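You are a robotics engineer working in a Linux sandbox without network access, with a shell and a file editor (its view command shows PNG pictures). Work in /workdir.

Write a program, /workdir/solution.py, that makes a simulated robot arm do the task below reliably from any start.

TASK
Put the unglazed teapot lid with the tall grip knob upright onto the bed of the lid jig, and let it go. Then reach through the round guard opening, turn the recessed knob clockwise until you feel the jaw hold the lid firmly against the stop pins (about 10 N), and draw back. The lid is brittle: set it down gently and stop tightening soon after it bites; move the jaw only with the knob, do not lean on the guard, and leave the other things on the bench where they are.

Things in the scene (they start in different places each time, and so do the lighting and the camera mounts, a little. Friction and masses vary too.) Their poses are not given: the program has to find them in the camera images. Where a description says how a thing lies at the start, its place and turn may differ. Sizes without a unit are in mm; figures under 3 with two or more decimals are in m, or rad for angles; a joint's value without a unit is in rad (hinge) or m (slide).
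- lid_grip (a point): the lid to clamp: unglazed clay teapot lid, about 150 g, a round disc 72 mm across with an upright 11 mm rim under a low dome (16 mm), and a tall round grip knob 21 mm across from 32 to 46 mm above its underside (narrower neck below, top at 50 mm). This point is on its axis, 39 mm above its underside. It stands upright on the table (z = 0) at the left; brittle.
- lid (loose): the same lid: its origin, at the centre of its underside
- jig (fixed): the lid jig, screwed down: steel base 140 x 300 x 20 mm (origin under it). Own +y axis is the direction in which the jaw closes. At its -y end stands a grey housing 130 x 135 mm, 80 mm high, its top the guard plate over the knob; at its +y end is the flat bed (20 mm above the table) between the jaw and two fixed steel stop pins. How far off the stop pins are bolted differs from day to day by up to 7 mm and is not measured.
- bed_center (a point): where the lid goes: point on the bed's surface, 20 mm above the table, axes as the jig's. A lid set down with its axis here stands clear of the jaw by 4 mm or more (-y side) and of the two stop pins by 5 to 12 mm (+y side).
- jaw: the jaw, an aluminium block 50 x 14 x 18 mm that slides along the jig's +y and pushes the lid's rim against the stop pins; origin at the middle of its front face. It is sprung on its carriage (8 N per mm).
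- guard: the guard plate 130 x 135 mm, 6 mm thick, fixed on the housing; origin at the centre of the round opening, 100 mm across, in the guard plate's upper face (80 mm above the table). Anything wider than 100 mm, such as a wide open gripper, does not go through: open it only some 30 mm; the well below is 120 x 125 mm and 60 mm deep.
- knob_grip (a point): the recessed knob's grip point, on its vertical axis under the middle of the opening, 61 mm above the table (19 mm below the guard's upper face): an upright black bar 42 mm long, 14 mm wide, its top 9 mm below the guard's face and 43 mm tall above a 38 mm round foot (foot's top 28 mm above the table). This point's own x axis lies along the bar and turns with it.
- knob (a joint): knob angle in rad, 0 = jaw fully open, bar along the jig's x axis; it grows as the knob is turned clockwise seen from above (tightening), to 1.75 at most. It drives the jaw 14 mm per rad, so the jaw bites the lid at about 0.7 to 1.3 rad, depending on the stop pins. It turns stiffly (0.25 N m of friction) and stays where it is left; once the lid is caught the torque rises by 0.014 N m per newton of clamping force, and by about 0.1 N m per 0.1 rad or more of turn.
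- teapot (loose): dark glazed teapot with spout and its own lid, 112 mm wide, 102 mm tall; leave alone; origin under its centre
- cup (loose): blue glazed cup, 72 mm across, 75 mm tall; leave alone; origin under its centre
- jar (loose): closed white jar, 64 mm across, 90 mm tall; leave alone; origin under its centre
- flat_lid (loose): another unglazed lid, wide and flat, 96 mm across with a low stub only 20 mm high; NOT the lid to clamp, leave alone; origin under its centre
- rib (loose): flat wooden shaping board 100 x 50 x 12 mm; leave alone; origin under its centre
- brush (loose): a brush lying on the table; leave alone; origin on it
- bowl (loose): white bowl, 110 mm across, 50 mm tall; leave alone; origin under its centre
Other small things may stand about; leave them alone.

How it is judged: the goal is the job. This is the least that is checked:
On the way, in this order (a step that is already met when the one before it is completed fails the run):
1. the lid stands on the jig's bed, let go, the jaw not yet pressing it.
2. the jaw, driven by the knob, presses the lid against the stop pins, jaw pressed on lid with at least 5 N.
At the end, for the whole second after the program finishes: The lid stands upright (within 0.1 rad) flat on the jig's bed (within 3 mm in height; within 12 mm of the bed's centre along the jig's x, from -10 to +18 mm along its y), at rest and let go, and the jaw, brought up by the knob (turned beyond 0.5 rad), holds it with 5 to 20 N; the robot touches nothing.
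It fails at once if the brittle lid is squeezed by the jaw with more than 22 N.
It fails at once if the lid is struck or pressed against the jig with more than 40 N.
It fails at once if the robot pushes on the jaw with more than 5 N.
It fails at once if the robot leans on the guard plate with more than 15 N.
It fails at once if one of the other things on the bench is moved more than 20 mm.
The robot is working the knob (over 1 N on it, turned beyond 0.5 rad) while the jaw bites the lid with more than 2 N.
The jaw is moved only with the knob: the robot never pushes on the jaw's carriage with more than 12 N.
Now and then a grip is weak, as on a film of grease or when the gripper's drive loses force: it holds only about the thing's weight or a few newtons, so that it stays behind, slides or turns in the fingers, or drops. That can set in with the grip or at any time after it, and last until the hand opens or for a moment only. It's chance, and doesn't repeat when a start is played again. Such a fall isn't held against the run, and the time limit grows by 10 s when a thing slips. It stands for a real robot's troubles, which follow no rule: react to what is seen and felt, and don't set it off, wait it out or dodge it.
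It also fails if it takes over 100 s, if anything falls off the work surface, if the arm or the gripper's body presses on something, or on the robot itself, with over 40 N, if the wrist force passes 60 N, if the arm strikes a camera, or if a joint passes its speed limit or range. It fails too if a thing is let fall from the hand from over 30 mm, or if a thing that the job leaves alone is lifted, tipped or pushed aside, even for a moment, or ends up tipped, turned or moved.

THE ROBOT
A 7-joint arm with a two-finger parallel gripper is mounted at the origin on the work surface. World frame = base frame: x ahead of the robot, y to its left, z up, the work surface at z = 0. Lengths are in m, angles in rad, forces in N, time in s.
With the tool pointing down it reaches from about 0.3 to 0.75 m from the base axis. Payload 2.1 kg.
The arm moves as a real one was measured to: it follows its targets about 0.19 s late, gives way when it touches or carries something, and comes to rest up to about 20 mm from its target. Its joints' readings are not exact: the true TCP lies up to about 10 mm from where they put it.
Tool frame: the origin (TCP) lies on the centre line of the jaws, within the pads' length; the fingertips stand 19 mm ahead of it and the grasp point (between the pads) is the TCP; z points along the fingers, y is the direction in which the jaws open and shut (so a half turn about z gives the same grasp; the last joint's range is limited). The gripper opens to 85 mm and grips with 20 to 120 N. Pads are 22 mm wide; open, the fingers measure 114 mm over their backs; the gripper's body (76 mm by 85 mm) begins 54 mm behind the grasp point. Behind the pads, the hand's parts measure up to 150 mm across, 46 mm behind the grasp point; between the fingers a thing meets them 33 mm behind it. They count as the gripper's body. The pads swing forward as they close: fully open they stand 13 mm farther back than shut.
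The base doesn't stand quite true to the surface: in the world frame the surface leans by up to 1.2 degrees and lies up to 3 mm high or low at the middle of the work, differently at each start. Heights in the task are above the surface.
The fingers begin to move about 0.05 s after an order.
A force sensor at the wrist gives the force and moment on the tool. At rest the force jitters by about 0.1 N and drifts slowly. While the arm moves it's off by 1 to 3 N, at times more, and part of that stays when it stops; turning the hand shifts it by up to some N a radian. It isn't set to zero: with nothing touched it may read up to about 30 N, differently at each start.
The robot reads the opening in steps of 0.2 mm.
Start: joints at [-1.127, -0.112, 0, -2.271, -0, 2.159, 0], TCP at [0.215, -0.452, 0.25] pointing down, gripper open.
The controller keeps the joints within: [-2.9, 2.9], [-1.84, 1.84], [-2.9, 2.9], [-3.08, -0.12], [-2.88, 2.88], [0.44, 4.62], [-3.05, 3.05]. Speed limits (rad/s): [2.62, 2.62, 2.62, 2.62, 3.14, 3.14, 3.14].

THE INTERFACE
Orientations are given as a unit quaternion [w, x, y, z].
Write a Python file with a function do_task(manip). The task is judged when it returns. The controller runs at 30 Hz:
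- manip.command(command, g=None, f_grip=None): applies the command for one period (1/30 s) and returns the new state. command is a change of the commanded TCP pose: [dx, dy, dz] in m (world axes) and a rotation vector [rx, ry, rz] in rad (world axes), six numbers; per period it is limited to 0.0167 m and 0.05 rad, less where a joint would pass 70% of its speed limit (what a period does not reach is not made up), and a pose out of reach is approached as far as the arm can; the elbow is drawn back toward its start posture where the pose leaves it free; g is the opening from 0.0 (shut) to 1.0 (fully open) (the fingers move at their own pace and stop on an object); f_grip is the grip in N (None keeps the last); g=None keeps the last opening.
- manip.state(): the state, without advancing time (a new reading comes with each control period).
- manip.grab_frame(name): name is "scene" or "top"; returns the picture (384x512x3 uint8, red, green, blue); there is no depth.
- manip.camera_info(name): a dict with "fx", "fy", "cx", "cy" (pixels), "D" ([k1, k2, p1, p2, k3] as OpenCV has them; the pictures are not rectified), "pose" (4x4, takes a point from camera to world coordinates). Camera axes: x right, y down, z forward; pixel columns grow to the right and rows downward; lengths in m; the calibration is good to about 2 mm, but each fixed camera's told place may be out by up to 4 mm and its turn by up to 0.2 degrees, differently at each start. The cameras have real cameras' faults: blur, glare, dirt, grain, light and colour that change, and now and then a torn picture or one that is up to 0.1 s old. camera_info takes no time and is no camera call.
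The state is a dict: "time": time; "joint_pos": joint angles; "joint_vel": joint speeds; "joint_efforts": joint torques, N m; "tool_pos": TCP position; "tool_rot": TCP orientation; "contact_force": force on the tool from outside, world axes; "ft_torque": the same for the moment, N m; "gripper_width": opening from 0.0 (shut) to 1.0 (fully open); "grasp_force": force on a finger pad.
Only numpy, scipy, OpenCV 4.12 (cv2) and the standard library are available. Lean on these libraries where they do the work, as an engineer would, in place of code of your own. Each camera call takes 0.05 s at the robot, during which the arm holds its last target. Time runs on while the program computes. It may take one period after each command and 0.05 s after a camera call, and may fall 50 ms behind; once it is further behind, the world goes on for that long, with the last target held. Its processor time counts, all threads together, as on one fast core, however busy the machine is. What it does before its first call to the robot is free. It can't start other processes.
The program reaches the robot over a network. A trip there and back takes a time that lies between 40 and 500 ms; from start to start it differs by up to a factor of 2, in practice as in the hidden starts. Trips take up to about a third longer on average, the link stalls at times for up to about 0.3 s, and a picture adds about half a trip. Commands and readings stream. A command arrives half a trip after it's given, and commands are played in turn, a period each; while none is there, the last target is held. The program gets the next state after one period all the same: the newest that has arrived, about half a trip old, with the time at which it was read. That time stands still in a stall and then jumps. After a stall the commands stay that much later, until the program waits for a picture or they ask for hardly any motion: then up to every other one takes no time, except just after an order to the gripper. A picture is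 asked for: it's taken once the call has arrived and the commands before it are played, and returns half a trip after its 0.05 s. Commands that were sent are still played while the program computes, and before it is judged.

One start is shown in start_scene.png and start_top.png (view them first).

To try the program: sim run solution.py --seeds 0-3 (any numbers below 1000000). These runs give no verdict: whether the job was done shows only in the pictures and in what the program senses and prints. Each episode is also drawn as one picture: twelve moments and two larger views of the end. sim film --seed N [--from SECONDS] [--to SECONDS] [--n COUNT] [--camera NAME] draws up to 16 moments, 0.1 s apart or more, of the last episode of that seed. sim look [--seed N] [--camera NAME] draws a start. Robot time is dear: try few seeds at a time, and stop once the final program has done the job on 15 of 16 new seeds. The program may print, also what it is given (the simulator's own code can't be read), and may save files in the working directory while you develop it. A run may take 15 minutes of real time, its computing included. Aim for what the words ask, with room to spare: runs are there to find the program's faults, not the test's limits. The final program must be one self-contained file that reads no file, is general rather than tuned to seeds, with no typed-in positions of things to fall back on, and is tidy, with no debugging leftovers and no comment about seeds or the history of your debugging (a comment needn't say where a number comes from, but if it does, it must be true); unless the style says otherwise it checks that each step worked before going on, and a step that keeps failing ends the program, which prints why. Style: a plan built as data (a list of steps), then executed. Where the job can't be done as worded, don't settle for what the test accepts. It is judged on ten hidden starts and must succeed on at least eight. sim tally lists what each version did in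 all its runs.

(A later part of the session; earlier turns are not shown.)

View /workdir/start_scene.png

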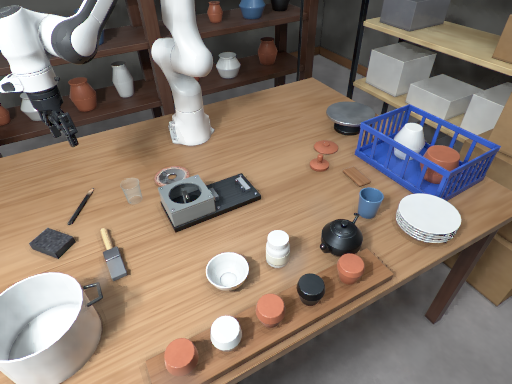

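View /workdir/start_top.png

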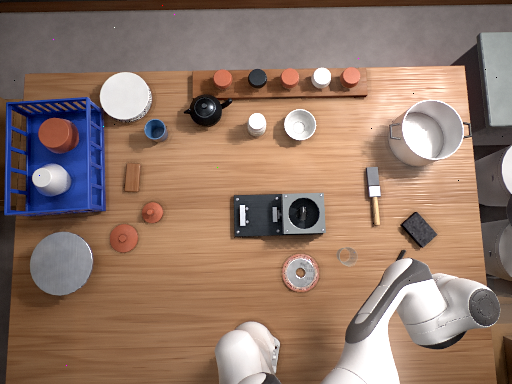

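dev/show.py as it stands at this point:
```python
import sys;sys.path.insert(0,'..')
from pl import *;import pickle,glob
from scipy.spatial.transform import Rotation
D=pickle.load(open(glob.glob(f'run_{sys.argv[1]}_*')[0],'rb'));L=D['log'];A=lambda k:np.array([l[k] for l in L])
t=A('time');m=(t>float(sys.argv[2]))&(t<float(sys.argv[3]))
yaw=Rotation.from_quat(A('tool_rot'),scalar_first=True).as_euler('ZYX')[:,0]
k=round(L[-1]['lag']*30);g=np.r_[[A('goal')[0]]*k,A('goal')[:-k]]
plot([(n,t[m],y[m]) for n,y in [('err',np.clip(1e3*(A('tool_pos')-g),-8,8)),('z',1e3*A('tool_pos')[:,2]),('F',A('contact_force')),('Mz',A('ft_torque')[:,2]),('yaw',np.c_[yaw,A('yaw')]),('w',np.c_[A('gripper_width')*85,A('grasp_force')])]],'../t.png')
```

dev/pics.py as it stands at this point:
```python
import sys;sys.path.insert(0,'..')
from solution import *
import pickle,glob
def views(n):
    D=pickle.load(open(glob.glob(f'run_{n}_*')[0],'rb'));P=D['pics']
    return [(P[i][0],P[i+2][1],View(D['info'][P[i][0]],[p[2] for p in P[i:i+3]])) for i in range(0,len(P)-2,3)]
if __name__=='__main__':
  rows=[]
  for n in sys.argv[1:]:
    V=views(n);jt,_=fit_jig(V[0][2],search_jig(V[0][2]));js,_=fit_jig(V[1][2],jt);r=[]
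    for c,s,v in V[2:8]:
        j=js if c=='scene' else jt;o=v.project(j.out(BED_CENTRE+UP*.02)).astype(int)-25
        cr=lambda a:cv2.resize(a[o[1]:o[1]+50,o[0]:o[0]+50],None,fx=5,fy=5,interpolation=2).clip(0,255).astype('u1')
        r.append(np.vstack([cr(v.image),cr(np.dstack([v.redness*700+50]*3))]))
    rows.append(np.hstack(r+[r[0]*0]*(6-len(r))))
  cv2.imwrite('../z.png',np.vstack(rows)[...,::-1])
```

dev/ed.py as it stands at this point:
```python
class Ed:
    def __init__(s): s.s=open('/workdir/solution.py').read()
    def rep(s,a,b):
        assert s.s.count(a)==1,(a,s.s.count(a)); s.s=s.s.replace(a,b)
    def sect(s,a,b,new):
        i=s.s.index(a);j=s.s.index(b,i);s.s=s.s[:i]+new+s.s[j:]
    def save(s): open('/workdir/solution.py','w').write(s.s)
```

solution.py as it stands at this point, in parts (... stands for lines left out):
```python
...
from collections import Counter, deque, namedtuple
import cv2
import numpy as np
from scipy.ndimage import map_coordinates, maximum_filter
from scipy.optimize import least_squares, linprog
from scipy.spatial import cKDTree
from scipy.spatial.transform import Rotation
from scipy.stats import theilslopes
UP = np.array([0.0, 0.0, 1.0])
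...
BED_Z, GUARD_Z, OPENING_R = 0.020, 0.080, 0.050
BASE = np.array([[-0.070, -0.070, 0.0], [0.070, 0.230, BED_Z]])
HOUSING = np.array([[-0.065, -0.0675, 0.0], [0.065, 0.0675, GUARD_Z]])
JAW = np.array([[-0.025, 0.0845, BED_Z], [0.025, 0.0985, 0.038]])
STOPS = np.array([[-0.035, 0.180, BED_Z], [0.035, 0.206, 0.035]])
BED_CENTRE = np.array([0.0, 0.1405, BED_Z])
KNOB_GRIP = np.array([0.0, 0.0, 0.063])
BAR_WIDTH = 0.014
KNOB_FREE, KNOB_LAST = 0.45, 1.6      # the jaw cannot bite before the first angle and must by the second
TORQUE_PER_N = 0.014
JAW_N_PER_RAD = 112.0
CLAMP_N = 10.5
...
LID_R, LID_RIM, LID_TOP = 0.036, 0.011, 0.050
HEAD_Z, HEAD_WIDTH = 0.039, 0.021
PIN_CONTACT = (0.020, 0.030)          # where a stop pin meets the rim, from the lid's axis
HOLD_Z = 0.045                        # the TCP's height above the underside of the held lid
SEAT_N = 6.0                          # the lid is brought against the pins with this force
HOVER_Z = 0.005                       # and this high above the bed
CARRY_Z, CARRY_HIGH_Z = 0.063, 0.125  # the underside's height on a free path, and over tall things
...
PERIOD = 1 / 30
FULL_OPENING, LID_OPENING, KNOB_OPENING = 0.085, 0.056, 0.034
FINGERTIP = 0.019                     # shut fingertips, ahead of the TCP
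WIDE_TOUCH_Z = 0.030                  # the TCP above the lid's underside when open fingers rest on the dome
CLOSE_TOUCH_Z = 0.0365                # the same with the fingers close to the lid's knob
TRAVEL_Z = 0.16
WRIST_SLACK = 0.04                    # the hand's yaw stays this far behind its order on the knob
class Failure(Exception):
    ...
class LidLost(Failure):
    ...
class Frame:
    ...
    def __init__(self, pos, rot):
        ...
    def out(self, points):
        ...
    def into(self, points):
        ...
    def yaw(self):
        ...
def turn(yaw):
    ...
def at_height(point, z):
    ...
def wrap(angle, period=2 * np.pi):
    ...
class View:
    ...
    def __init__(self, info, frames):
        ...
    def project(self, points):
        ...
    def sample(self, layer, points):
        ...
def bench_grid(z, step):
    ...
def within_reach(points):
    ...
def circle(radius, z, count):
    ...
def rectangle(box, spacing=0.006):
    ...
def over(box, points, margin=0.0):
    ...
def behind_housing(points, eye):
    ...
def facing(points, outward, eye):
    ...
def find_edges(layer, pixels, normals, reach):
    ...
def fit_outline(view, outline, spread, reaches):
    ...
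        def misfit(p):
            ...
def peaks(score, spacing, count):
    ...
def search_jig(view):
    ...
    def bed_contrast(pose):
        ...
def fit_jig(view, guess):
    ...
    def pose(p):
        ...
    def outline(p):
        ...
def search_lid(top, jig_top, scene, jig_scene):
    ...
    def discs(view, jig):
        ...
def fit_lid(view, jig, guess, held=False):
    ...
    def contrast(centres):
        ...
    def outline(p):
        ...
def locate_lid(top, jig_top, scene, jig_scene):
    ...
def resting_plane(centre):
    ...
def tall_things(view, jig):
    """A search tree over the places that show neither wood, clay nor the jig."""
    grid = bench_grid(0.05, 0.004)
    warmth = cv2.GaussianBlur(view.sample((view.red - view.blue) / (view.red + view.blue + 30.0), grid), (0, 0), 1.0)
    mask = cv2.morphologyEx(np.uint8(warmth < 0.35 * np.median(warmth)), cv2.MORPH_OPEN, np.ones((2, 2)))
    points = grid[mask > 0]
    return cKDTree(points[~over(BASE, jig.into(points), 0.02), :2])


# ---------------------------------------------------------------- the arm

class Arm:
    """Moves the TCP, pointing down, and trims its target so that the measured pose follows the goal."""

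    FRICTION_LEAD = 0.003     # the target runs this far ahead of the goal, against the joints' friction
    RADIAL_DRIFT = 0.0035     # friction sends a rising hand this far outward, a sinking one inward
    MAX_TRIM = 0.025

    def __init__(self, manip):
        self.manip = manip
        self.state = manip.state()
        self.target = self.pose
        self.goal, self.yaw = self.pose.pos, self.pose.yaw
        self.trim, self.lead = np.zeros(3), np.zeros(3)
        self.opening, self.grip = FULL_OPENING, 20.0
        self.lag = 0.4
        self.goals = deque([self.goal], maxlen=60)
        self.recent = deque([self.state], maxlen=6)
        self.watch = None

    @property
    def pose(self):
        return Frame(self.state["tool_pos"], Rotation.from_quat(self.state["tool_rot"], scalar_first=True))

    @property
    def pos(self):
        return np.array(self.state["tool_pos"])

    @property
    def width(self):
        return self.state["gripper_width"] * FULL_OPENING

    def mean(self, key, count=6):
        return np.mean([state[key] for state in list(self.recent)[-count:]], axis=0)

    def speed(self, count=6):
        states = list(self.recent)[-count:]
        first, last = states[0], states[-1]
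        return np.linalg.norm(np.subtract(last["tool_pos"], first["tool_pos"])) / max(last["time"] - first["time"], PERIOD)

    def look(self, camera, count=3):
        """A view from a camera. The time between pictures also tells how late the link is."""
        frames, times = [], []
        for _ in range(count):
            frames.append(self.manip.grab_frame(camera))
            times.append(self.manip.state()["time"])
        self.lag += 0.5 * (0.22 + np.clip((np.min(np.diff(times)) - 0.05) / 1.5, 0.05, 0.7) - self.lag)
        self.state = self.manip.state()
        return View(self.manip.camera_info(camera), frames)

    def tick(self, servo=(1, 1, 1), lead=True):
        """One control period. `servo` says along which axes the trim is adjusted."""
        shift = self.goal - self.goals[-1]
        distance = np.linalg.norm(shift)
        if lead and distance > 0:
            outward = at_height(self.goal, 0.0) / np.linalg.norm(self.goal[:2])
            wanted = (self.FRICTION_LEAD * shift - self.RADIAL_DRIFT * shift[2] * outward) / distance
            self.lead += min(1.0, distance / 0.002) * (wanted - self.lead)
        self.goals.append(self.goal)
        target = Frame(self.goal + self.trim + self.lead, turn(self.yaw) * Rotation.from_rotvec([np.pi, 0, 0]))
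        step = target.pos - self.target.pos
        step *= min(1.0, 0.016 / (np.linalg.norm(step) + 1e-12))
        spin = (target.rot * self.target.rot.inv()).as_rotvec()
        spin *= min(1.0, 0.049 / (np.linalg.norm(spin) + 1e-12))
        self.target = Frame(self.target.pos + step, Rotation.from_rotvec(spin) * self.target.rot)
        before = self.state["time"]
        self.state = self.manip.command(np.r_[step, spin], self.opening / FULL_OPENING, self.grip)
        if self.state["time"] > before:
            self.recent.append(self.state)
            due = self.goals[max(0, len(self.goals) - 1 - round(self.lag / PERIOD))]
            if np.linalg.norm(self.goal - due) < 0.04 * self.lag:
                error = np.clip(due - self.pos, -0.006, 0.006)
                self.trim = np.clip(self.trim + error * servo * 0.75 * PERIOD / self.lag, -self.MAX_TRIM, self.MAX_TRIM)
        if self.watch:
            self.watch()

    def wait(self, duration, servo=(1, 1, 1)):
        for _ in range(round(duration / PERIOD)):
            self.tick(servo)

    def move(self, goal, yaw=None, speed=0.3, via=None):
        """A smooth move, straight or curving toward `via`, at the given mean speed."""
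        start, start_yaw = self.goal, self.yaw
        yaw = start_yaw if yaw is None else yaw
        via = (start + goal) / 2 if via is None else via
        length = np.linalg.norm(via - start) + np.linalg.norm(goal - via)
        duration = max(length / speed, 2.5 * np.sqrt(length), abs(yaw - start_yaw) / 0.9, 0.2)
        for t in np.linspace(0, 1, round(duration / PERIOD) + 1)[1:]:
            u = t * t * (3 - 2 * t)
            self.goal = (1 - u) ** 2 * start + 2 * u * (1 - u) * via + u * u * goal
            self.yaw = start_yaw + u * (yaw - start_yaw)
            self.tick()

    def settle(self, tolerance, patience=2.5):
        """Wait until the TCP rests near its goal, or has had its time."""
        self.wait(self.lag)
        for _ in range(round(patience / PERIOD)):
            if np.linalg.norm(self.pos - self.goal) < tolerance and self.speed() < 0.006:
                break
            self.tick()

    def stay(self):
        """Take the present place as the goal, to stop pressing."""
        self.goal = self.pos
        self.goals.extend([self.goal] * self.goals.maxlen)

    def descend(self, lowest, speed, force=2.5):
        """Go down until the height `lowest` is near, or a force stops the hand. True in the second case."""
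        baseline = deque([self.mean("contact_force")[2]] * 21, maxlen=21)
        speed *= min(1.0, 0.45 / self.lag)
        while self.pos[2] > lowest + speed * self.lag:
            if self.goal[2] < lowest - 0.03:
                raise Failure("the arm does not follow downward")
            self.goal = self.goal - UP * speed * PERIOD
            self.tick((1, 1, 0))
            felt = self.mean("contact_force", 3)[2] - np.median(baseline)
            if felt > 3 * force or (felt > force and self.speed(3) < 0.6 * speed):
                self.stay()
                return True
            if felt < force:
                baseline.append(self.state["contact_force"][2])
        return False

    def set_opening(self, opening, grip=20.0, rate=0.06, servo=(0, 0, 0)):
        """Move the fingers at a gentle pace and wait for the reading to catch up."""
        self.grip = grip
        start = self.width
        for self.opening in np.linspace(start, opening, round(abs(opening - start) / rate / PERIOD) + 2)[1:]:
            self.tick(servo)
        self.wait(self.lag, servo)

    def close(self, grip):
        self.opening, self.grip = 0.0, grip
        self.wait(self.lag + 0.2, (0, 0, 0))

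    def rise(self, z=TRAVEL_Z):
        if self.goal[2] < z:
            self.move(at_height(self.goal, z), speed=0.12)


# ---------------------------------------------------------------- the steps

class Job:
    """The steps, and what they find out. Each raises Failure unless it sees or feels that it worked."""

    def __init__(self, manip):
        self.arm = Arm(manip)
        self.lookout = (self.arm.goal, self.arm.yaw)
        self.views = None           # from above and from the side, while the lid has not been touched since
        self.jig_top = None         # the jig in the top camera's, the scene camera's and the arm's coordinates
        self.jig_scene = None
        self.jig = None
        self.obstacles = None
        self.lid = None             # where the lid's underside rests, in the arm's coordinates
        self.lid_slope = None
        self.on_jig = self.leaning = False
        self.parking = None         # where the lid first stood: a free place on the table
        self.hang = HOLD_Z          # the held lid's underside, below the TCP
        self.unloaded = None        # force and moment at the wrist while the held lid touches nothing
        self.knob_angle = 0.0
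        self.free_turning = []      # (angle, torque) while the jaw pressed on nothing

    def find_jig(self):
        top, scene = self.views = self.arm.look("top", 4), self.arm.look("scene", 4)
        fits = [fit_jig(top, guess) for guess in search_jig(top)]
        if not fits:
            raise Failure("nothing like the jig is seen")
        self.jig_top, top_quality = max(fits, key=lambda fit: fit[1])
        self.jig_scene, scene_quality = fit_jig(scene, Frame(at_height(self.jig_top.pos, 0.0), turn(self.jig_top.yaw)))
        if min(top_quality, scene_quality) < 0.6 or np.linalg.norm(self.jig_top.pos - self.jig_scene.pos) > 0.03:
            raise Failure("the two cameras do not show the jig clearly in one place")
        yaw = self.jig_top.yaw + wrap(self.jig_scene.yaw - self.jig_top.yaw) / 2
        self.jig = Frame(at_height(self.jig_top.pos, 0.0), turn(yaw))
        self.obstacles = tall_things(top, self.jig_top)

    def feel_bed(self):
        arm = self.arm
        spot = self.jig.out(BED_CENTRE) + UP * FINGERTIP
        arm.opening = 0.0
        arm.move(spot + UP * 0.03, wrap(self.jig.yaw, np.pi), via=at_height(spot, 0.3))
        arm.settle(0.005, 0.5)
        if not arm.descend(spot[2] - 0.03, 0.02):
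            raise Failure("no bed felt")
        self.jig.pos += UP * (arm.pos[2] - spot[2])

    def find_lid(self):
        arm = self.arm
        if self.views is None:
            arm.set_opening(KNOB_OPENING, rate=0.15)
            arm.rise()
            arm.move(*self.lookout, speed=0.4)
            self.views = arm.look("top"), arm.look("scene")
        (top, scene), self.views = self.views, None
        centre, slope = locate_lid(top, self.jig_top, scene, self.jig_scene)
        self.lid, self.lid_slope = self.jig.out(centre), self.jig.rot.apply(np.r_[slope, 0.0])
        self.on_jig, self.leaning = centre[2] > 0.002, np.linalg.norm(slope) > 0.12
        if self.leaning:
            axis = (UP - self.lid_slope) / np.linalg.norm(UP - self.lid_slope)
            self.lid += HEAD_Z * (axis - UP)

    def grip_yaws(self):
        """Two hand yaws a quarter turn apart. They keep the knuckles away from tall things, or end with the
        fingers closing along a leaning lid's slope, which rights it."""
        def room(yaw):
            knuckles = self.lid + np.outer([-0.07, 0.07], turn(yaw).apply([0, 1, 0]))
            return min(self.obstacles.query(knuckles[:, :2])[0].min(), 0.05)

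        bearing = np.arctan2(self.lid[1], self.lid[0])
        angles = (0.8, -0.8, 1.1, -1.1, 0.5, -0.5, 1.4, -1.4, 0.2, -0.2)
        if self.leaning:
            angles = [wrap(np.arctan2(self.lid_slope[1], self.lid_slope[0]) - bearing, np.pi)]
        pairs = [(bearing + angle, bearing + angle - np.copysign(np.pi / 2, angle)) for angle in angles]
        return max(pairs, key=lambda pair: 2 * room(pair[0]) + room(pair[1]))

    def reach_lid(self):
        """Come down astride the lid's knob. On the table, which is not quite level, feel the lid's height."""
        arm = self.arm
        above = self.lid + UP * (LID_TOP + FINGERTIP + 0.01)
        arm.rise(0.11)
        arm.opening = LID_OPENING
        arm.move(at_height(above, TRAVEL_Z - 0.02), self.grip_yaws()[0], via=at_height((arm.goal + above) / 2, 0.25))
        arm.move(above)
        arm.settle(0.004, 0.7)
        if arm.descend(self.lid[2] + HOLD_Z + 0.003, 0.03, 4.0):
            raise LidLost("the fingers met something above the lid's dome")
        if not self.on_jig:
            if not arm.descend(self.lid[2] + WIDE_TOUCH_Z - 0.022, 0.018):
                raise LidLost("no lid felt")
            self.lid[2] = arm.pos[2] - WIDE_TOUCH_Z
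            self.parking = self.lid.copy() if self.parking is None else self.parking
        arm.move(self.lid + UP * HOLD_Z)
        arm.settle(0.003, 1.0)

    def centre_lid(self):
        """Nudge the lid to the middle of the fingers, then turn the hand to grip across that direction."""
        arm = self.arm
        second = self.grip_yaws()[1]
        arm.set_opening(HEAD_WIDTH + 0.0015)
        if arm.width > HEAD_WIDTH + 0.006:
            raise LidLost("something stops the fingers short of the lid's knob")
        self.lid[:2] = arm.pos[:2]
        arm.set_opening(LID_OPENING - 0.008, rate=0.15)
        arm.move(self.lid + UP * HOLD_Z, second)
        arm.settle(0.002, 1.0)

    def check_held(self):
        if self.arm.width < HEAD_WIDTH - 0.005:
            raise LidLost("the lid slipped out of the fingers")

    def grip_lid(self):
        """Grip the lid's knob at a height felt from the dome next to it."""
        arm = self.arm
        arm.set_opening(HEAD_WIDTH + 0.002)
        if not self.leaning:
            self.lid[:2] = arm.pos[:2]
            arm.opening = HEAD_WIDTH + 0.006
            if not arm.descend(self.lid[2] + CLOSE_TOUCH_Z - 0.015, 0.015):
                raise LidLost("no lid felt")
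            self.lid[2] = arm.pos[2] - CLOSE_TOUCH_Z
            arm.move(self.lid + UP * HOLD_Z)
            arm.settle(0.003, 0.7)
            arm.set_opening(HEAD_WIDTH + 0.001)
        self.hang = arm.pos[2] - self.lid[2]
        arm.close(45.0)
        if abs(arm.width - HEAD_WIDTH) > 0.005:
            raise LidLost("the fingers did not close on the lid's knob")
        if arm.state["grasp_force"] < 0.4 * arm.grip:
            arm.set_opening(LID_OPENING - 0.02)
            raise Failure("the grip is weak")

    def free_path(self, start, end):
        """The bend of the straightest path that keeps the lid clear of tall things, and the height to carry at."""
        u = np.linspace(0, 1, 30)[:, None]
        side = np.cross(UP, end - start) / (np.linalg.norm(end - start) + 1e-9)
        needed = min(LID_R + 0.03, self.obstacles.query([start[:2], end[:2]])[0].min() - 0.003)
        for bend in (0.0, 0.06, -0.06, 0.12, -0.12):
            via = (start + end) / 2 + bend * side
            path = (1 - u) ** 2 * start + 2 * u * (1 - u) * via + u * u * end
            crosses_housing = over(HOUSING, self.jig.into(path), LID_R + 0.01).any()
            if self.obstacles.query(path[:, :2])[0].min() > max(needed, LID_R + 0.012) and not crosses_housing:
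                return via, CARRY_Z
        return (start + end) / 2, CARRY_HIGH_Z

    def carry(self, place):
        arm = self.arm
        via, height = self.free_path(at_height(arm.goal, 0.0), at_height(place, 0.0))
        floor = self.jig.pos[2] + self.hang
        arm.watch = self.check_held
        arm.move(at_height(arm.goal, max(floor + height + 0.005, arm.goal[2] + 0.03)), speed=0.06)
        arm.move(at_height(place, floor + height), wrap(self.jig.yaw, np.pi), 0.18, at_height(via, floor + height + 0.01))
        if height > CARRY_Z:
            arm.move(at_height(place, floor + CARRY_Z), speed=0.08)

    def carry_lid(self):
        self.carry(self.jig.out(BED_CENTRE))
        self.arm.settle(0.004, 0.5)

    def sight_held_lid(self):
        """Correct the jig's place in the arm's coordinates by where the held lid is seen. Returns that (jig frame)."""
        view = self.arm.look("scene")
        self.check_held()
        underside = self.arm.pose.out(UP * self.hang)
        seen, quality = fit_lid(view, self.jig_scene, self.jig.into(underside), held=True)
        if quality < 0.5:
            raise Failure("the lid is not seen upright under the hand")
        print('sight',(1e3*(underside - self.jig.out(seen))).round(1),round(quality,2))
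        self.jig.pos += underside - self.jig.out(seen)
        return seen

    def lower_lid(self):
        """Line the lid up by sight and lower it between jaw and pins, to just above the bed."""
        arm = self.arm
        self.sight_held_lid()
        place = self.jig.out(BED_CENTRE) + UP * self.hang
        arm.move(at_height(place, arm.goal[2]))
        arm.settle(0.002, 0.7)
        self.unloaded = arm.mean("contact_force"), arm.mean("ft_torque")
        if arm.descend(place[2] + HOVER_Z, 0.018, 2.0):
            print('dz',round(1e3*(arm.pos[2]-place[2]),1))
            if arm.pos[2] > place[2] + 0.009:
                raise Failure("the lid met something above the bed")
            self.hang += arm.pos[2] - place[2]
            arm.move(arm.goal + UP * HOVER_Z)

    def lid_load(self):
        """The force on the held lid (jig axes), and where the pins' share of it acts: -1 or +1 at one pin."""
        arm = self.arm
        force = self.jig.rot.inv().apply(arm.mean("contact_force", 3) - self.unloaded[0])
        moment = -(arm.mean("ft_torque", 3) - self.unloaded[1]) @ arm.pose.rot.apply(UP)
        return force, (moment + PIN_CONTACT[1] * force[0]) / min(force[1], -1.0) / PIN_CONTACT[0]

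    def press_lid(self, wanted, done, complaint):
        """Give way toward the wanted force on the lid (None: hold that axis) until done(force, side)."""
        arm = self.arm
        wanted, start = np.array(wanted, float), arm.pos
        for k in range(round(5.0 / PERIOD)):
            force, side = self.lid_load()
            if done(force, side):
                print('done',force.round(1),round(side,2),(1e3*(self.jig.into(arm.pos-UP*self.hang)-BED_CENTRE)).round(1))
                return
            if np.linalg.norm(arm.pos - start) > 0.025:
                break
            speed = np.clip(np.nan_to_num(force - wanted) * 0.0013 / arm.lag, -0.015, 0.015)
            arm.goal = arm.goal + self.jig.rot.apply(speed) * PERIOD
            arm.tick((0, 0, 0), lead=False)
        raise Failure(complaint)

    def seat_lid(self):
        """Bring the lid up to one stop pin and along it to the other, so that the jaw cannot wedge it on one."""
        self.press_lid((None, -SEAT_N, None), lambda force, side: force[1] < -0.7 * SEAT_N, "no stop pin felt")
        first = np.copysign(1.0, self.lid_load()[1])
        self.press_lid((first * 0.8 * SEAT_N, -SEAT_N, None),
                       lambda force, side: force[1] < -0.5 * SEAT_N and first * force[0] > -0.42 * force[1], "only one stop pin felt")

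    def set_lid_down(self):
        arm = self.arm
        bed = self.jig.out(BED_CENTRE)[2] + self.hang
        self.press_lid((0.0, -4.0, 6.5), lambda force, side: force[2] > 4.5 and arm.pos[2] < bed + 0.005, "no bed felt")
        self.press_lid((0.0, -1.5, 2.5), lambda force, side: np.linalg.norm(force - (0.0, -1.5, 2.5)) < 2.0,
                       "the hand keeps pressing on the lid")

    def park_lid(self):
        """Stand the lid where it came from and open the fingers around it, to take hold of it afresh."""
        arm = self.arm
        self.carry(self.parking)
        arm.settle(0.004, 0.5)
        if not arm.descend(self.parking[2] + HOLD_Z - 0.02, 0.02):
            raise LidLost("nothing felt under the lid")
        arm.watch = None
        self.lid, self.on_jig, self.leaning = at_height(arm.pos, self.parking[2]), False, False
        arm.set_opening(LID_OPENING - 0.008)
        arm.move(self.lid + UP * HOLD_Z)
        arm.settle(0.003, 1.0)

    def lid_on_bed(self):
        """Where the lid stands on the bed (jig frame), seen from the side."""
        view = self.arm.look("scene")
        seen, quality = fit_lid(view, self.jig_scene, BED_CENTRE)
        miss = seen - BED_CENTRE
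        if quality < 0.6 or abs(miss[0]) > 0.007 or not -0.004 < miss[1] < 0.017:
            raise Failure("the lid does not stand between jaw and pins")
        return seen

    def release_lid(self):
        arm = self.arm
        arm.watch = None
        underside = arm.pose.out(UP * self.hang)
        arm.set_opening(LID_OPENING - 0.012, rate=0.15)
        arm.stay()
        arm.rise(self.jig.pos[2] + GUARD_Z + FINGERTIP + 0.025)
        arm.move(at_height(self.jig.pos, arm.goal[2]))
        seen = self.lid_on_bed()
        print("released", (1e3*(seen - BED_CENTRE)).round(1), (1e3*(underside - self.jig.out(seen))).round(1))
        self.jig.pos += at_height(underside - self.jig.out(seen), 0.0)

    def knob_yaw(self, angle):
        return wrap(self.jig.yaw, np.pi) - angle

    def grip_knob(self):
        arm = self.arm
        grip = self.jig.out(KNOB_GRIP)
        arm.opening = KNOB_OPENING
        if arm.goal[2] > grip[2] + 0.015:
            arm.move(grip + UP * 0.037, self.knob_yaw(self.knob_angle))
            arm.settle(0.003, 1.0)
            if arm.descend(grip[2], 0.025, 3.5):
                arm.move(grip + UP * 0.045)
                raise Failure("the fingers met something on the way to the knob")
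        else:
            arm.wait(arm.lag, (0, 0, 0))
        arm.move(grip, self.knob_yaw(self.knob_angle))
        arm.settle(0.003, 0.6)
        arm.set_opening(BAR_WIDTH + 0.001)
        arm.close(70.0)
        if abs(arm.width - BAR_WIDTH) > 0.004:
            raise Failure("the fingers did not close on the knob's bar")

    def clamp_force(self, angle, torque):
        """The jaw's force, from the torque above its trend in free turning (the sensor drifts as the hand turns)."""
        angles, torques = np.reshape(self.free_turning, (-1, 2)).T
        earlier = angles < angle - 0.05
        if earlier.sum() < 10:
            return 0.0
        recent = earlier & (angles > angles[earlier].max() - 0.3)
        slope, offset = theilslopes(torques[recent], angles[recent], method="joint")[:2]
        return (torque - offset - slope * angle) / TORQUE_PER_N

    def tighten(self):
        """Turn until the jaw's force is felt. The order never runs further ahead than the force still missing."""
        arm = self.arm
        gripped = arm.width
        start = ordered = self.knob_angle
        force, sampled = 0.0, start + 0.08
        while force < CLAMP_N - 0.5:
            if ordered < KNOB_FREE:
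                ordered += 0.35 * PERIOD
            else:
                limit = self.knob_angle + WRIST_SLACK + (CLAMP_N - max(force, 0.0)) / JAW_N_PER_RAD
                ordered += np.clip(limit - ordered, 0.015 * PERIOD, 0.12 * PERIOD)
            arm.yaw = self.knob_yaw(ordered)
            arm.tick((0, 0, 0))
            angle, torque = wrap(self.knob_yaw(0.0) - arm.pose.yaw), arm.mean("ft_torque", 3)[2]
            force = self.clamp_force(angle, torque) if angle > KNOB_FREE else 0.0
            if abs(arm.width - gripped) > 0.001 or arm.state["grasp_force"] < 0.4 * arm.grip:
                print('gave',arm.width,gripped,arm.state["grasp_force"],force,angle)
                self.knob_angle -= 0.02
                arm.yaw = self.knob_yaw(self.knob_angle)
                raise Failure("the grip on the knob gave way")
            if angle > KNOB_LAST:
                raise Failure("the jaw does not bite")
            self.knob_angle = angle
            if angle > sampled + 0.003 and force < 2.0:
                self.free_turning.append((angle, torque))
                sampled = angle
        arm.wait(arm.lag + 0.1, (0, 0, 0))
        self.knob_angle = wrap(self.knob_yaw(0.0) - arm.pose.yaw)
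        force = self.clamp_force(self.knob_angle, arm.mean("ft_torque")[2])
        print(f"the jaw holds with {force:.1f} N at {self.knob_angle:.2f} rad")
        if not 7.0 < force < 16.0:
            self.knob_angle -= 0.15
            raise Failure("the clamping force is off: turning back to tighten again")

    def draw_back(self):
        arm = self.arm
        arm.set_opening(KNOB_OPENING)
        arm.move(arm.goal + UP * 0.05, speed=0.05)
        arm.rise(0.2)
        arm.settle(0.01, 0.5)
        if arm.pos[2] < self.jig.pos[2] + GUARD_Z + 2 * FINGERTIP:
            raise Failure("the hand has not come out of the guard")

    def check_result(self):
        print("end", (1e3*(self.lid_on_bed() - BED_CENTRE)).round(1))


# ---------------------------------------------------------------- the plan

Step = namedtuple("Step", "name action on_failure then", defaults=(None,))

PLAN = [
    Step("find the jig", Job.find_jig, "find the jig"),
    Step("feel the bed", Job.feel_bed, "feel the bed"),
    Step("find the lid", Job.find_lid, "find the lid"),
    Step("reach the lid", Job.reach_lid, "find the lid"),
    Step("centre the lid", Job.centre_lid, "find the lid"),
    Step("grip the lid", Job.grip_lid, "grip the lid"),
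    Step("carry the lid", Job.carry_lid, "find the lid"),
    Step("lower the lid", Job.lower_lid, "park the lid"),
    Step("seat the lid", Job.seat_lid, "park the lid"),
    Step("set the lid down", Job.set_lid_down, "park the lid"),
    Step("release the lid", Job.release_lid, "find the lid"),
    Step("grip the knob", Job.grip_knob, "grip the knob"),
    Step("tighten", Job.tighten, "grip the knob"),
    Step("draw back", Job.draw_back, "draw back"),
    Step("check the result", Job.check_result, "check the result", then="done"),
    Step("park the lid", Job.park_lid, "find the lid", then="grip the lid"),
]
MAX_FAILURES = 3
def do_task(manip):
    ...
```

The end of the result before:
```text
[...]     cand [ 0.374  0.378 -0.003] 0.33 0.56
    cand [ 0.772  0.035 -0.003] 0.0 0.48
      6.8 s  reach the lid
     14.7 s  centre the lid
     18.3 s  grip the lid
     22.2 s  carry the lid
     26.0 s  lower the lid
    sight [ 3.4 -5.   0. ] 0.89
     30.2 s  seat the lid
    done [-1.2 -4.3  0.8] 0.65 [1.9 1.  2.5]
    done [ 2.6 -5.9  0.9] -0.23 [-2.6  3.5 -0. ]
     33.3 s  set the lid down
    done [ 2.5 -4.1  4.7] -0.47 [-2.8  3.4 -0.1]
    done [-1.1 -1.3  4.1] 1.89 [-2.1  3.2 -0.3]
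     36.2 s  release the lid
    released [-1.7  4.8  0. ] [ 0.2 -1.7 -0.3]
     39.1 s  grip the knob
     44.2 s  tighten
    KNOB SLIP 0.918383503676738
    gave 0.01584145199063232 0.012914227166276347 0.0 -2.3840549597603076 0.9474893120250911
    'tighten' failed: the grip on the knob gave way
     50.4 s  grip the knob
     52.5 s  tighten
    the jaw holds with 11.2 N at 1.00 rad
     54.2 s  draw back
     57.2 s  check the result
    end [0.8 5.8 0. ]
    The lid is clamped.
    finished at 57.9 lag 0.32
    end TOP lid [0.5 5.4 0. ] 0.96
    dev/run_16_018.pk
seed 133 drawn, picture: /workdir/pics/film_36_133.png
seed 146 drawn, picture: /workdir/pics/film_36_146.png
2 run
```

```bash
cd /workdir/dev; python3 show.py 14 22 40; python3 pics.py 14 15 16
```

View /workdir/t.png

View /workdir/z.png

```text
Traceback (most recent call last):
  File "/workdir/dev/pics.py", line 10, in <module>
    V=views(n);jt,_=fit_jig(V[0][2],search_jig(V[0][2]));js,_=fit_jig(V[1][2],jt);r=[]
                    ~~~~~~~^^^^^^^^^^^^^^^^^^^^^^^^^^^^^
  File "/workdir/dev/../solution.py", line 239, in fit_jig
    eye = guess.into(view.eye)
          ^^^^^^^^^^
AttributeError: 'list' object has no attribute 'into'
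```

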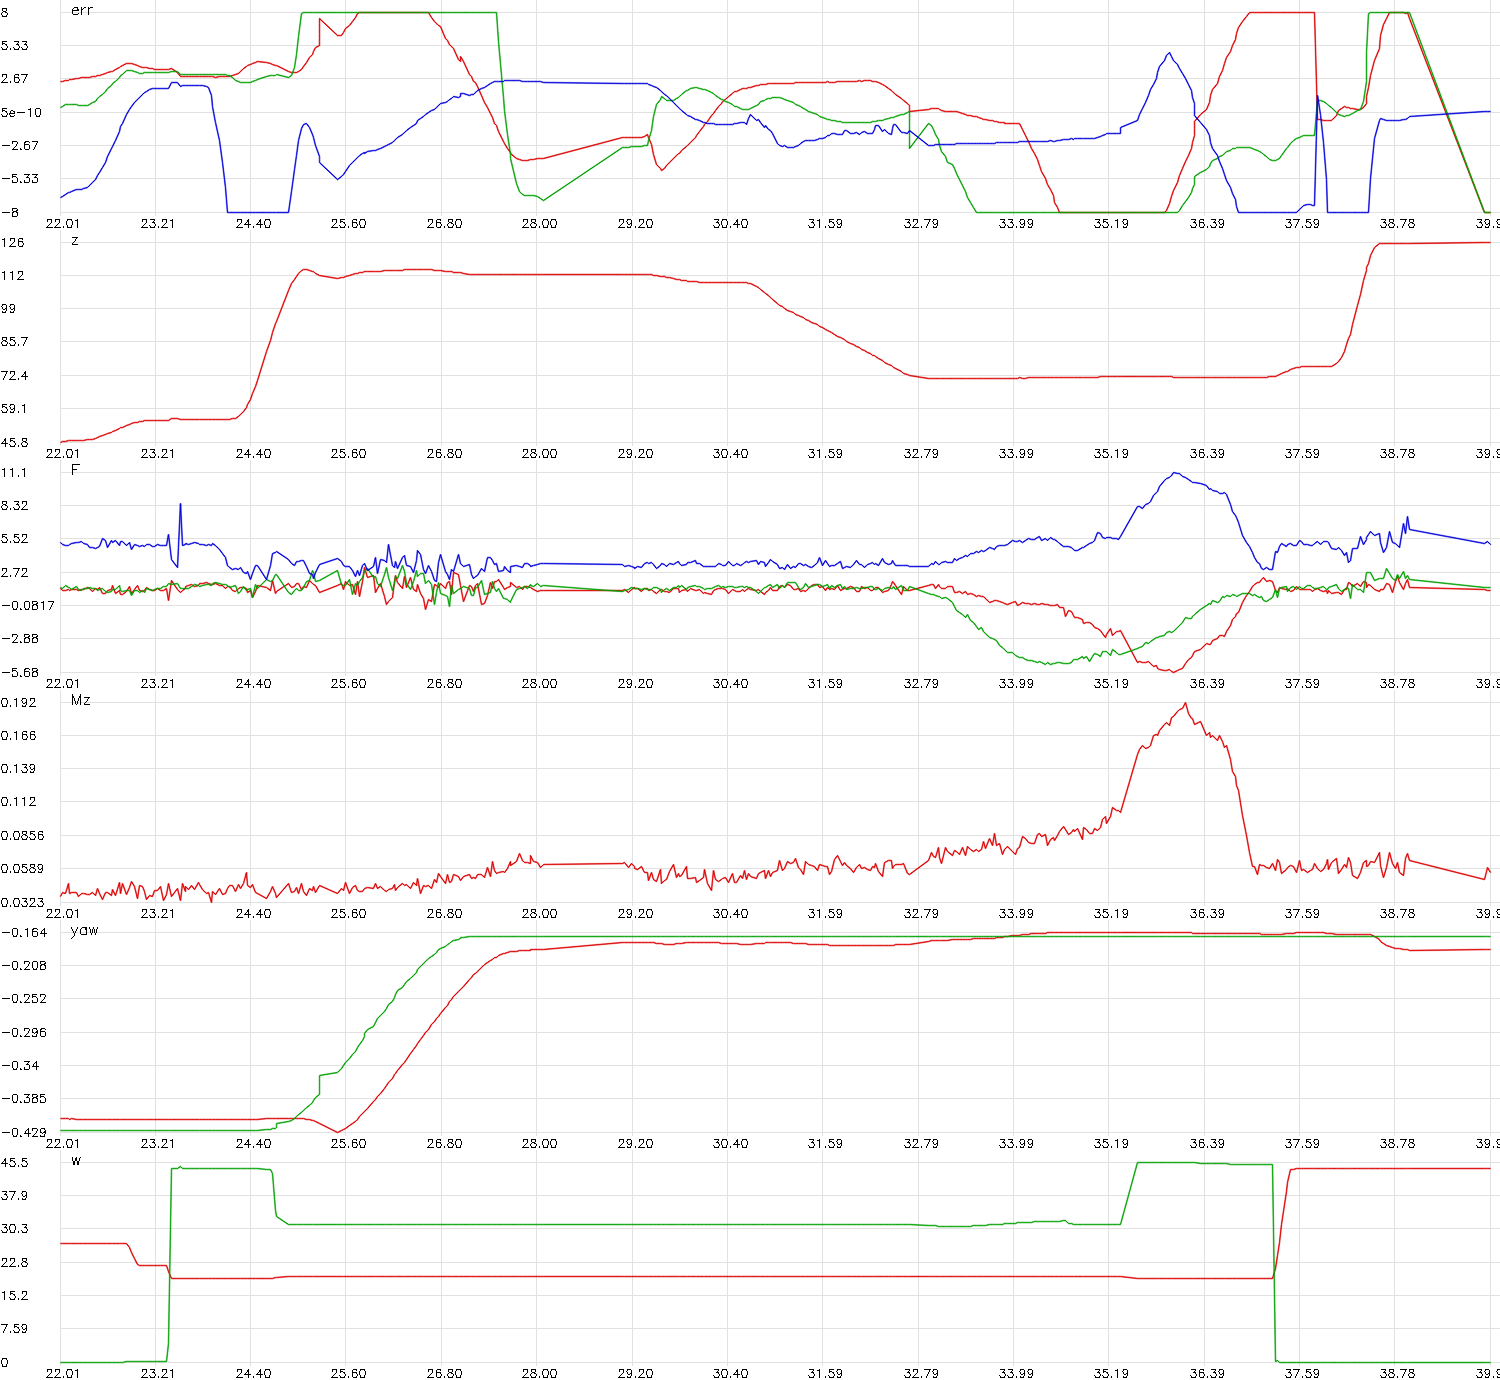

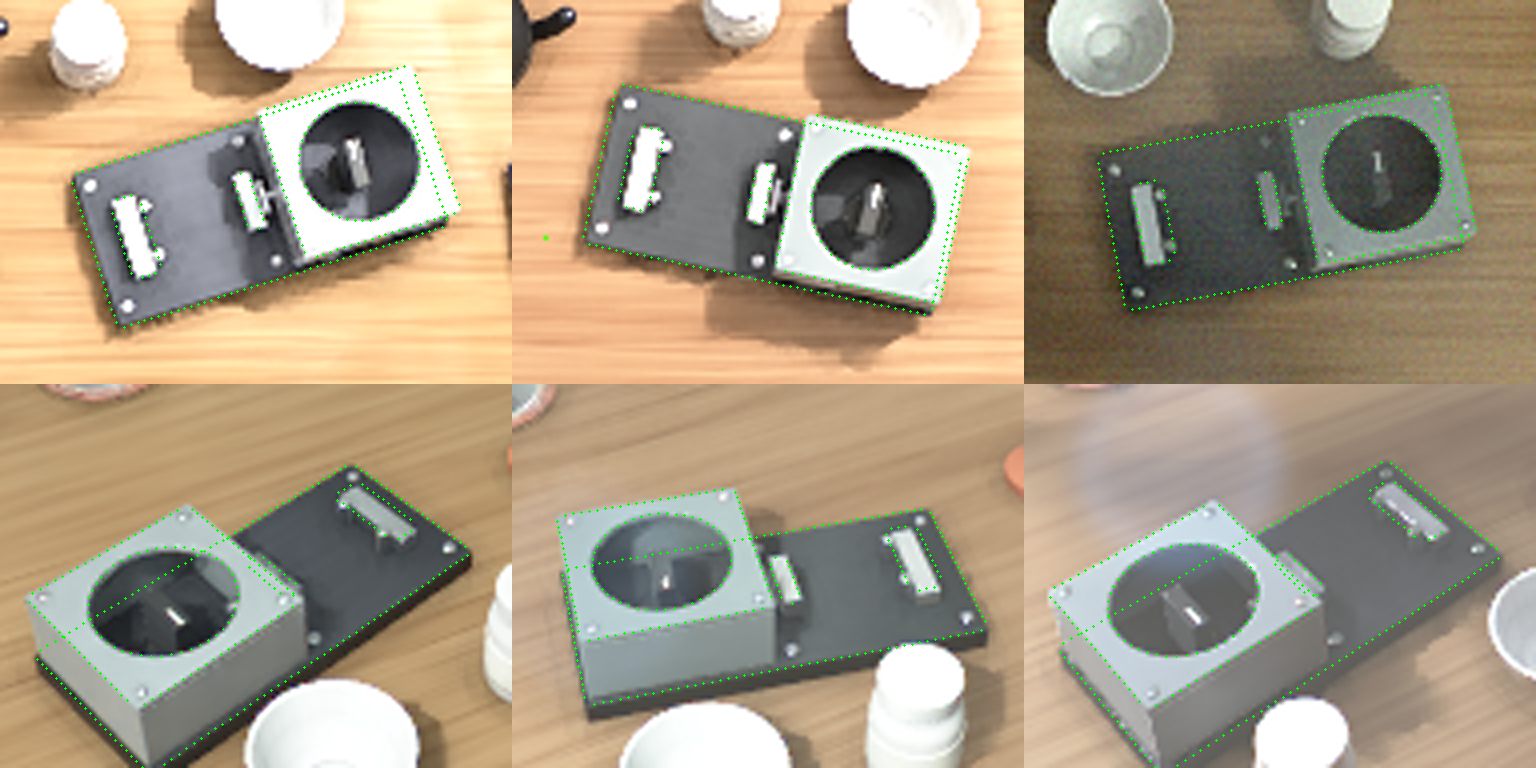

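```bash
cd /workdir/dev; python3 - <<'E'
from ed import *
e=Ed()
e.rep("arm.close(45.0)","arm.close(60.0)")
e.rep("        underside = arm.pose.out(UP * self.hang)\n        arm.set_opening(LID_OPENING - 0.012","        arm.set_opening(LID_OPENING - 0.012")
e.sect('        seen = self.lid_on_bed()\n','    def knob_yaw','''        self.check_lid()

''')
e.sect("    def lid_on_bed","    def release_lid",'''    def abandon_lid(self):
        """Stand the lid down where it is, so that it can be found and gripped again."""
        self.arm.stay()
        self.arm.wait(self.arm.lag, (0, 0, 0))
        self.arm.descend(self.arm.pos[2] - 0.012, 0.012)

    def check_lid(self):
        seen, quality = fit_lid(self.arm.look("scene"), self.jig_scene, BED_CENTRE)
        across, along, _ = seen - BED_CENTRE
        print('lid',round(1e3*across,1),round(1e3*along,1),round(quality,2))
        if quality < 0.5 or abs(across) > 0.009 or not -0.004 < along < 0.019:
            raise Failure("the lid is not seen standing between jaw and pins")

''')
e.sect("\n    def check_result","\n\n# ------","")
e.rep("Job.check_result","Job.check_lid")
e.rep('Job.seat_lid, "park the lid"','Job.seat_lid, "abandon the lid"')
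e.rep('Job.set_lid_down, "park the lid"','Job.set_lid_down, "abandon the lid"')
e.rep('''then="grip the lid"),
''','''then="grip the lid"),
    Step("abandon the lid", Job.abandon_lid, "find the lid", then="find the lid"),
''')
e.rep("> 0.025:\n                break","> 0.02:\n                break")
e.rep("first * 0.8 * SEAT_N","first * 0.7 * SEAT_N")
e.rep("        return seen\n","")
e.rep(" Returns that (jig frame).","")
e.save()
E
cd ..; sed -i 's/Job.lower_lid/Job.sight_held_lid/g' dev/lean_tail.py; cat solution.py dev/rec_tail.py dev/lean_tail.py > rec.py; sim run rec.py --seeds 128,119
```

```text
seed 128: ran (89.77 s, 0.75 s of it while the program computed)
  peaks (forces smoothed over 0.04 s; joint_speed as a share of its limit): {'wrist_N': 11.61, 'joint_speed': 0.41}
  printed:
      0.0 s  find the jig
      2.4 s  feel the bed
      8.5 s  find the lid
    cand [0.402 0.252 0.007] 1.0 1.0
    cand [0.379 0.371 0.009] 0.33 0.64
    cand [0.555 0.387 0.008] 0.27 0.64
      8.5 s  reach the lid
     16.6 s  centre the lid
     20.3 s  grip the lid
     24.6 s  carry the lid
     28.5 s  lower the lid
    DROP [0, 0.018, 0]
    'lower the lid' failed: the lid slipped out of the fingers
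     31.8 s  find the lid
    cand [0.605 0.013 0.031] 1.0 0.84
    cand [0.379 0.372 0.009] 0.33 0.67
    cand [0.555 0.387 0.008] 0.31 0.56
     37.0 s  reach the lid
     43.4 s  centre the lid
     47.1 s  grip the lid
     48.6 s  carry the lid
     50.5 s  lower the lid
    sight [  8.7 -13.7   0. ] 0.97
     55.1 s  seat the lid
    done [-1.2 -4.3  2. ] 0.34 [4.9 5.6 4.9]
    done [ 2.3 -5.2  3.9] -0.66 [-1.9 10.   3.9]
     59.1 s  set the lid down
    done [ 3.8 -4.8  4.6] -0.68 [-2.8 10.1  3.9]
    done [-0.7 -1.6  4.3] -1.12 [-1.4  9.7  3.9]
     62.3 s  release the lid
    lid -3.0 6.2 0.96
     65.6 s  grip the knob
     71.0 s  tighten
    the jaw holds with 10.3 N at 1.22 rad
     80.6 s  draw back
     83.9 s  check the result
    lid -2.6 10.3 0.93
    The lid is clamped.
    finished at 85.1 lag 0.39
    end TOP lid [0.4 7.5 0. ] 1.0
    dev/run_19_018.pk
seed 119: ran (84.46 s, 0.68 s of it while the program computed)
  peaks (forces smoothed over 0.04 s; joint_speed as a share of its limit): {'wrist_N': 12.89, 'joint_speed': 0.4}
  printed:
      0.0 s  find the jig
      1.7 s  feel the bed
      7.6 s  find the lid
    cand [0.548 0.226 0.011] 0.94 1.0
    cand [0.393 0.447 0.015] 0.52 0.56
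    cand [0.533 0.389 0.014] 0.38 0.44
      7.6 s  reach the lid
     15.7 s  centre the lid
     20.2 s  grip the lid
     24.5 s  carry the lid
     27.7 s  lower the lid
    DROP [0.0, -0.016, 0]
    'lower the lid' failed: the lid slipped out of the fingers
     31.0 s  find the lid
    cand [ 0.603 -0.002  0.026] 1.0 0.89
    cand [0.393 0.447 0.015] 0.54 0.67
    cand [0.533 0.389 0.014] 0.33 0.42
     35.4 s  reach the lid
     40.9 s  centre the lid
     44.4 s  grip the lid
     48.8 s  carry the lid
     51.1 s  lower the lid
    sight [  1.7 -10.9   0. ] 1.0
     55.4 s  seat the lid
    done [-0.9 -4.3  1. ] 0.64 [0.7 5.2 4.5]
    done [ 2.5 -5.9  1.6] -0.17 [-0.8  5.7  1.7]
     58.7 s  set the lid down
    done [ 1.6 -3.6  4.9] -0.39 [-0.8  5.3 -0.6]
    done [-0.7 -1.6  4.3] 0.73 [-0.6  5.1 -0.5]
     61.4 s  release the lid
    lid -0.5 4.1 1.0
     64.4 s  grip the knob
     69.8 s  tighten
    the jaw holds with 10.4 N at 0.90 rad
     76.4 s  draw back
     79.5 s  check the result
    lid -0.3 5.1 0.87
    The lid is clamped.
    finished at 80.2 lag 0.33
    end TOP lid [1.1 3.2 0. ] 1.0
    dev/run_18_026.pk
seed 119 drawn, picture: /workdir/pics/film_38_119.png
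seed 128 drawn, picture: /workdir/pics/film_38_128.png
2 run
```

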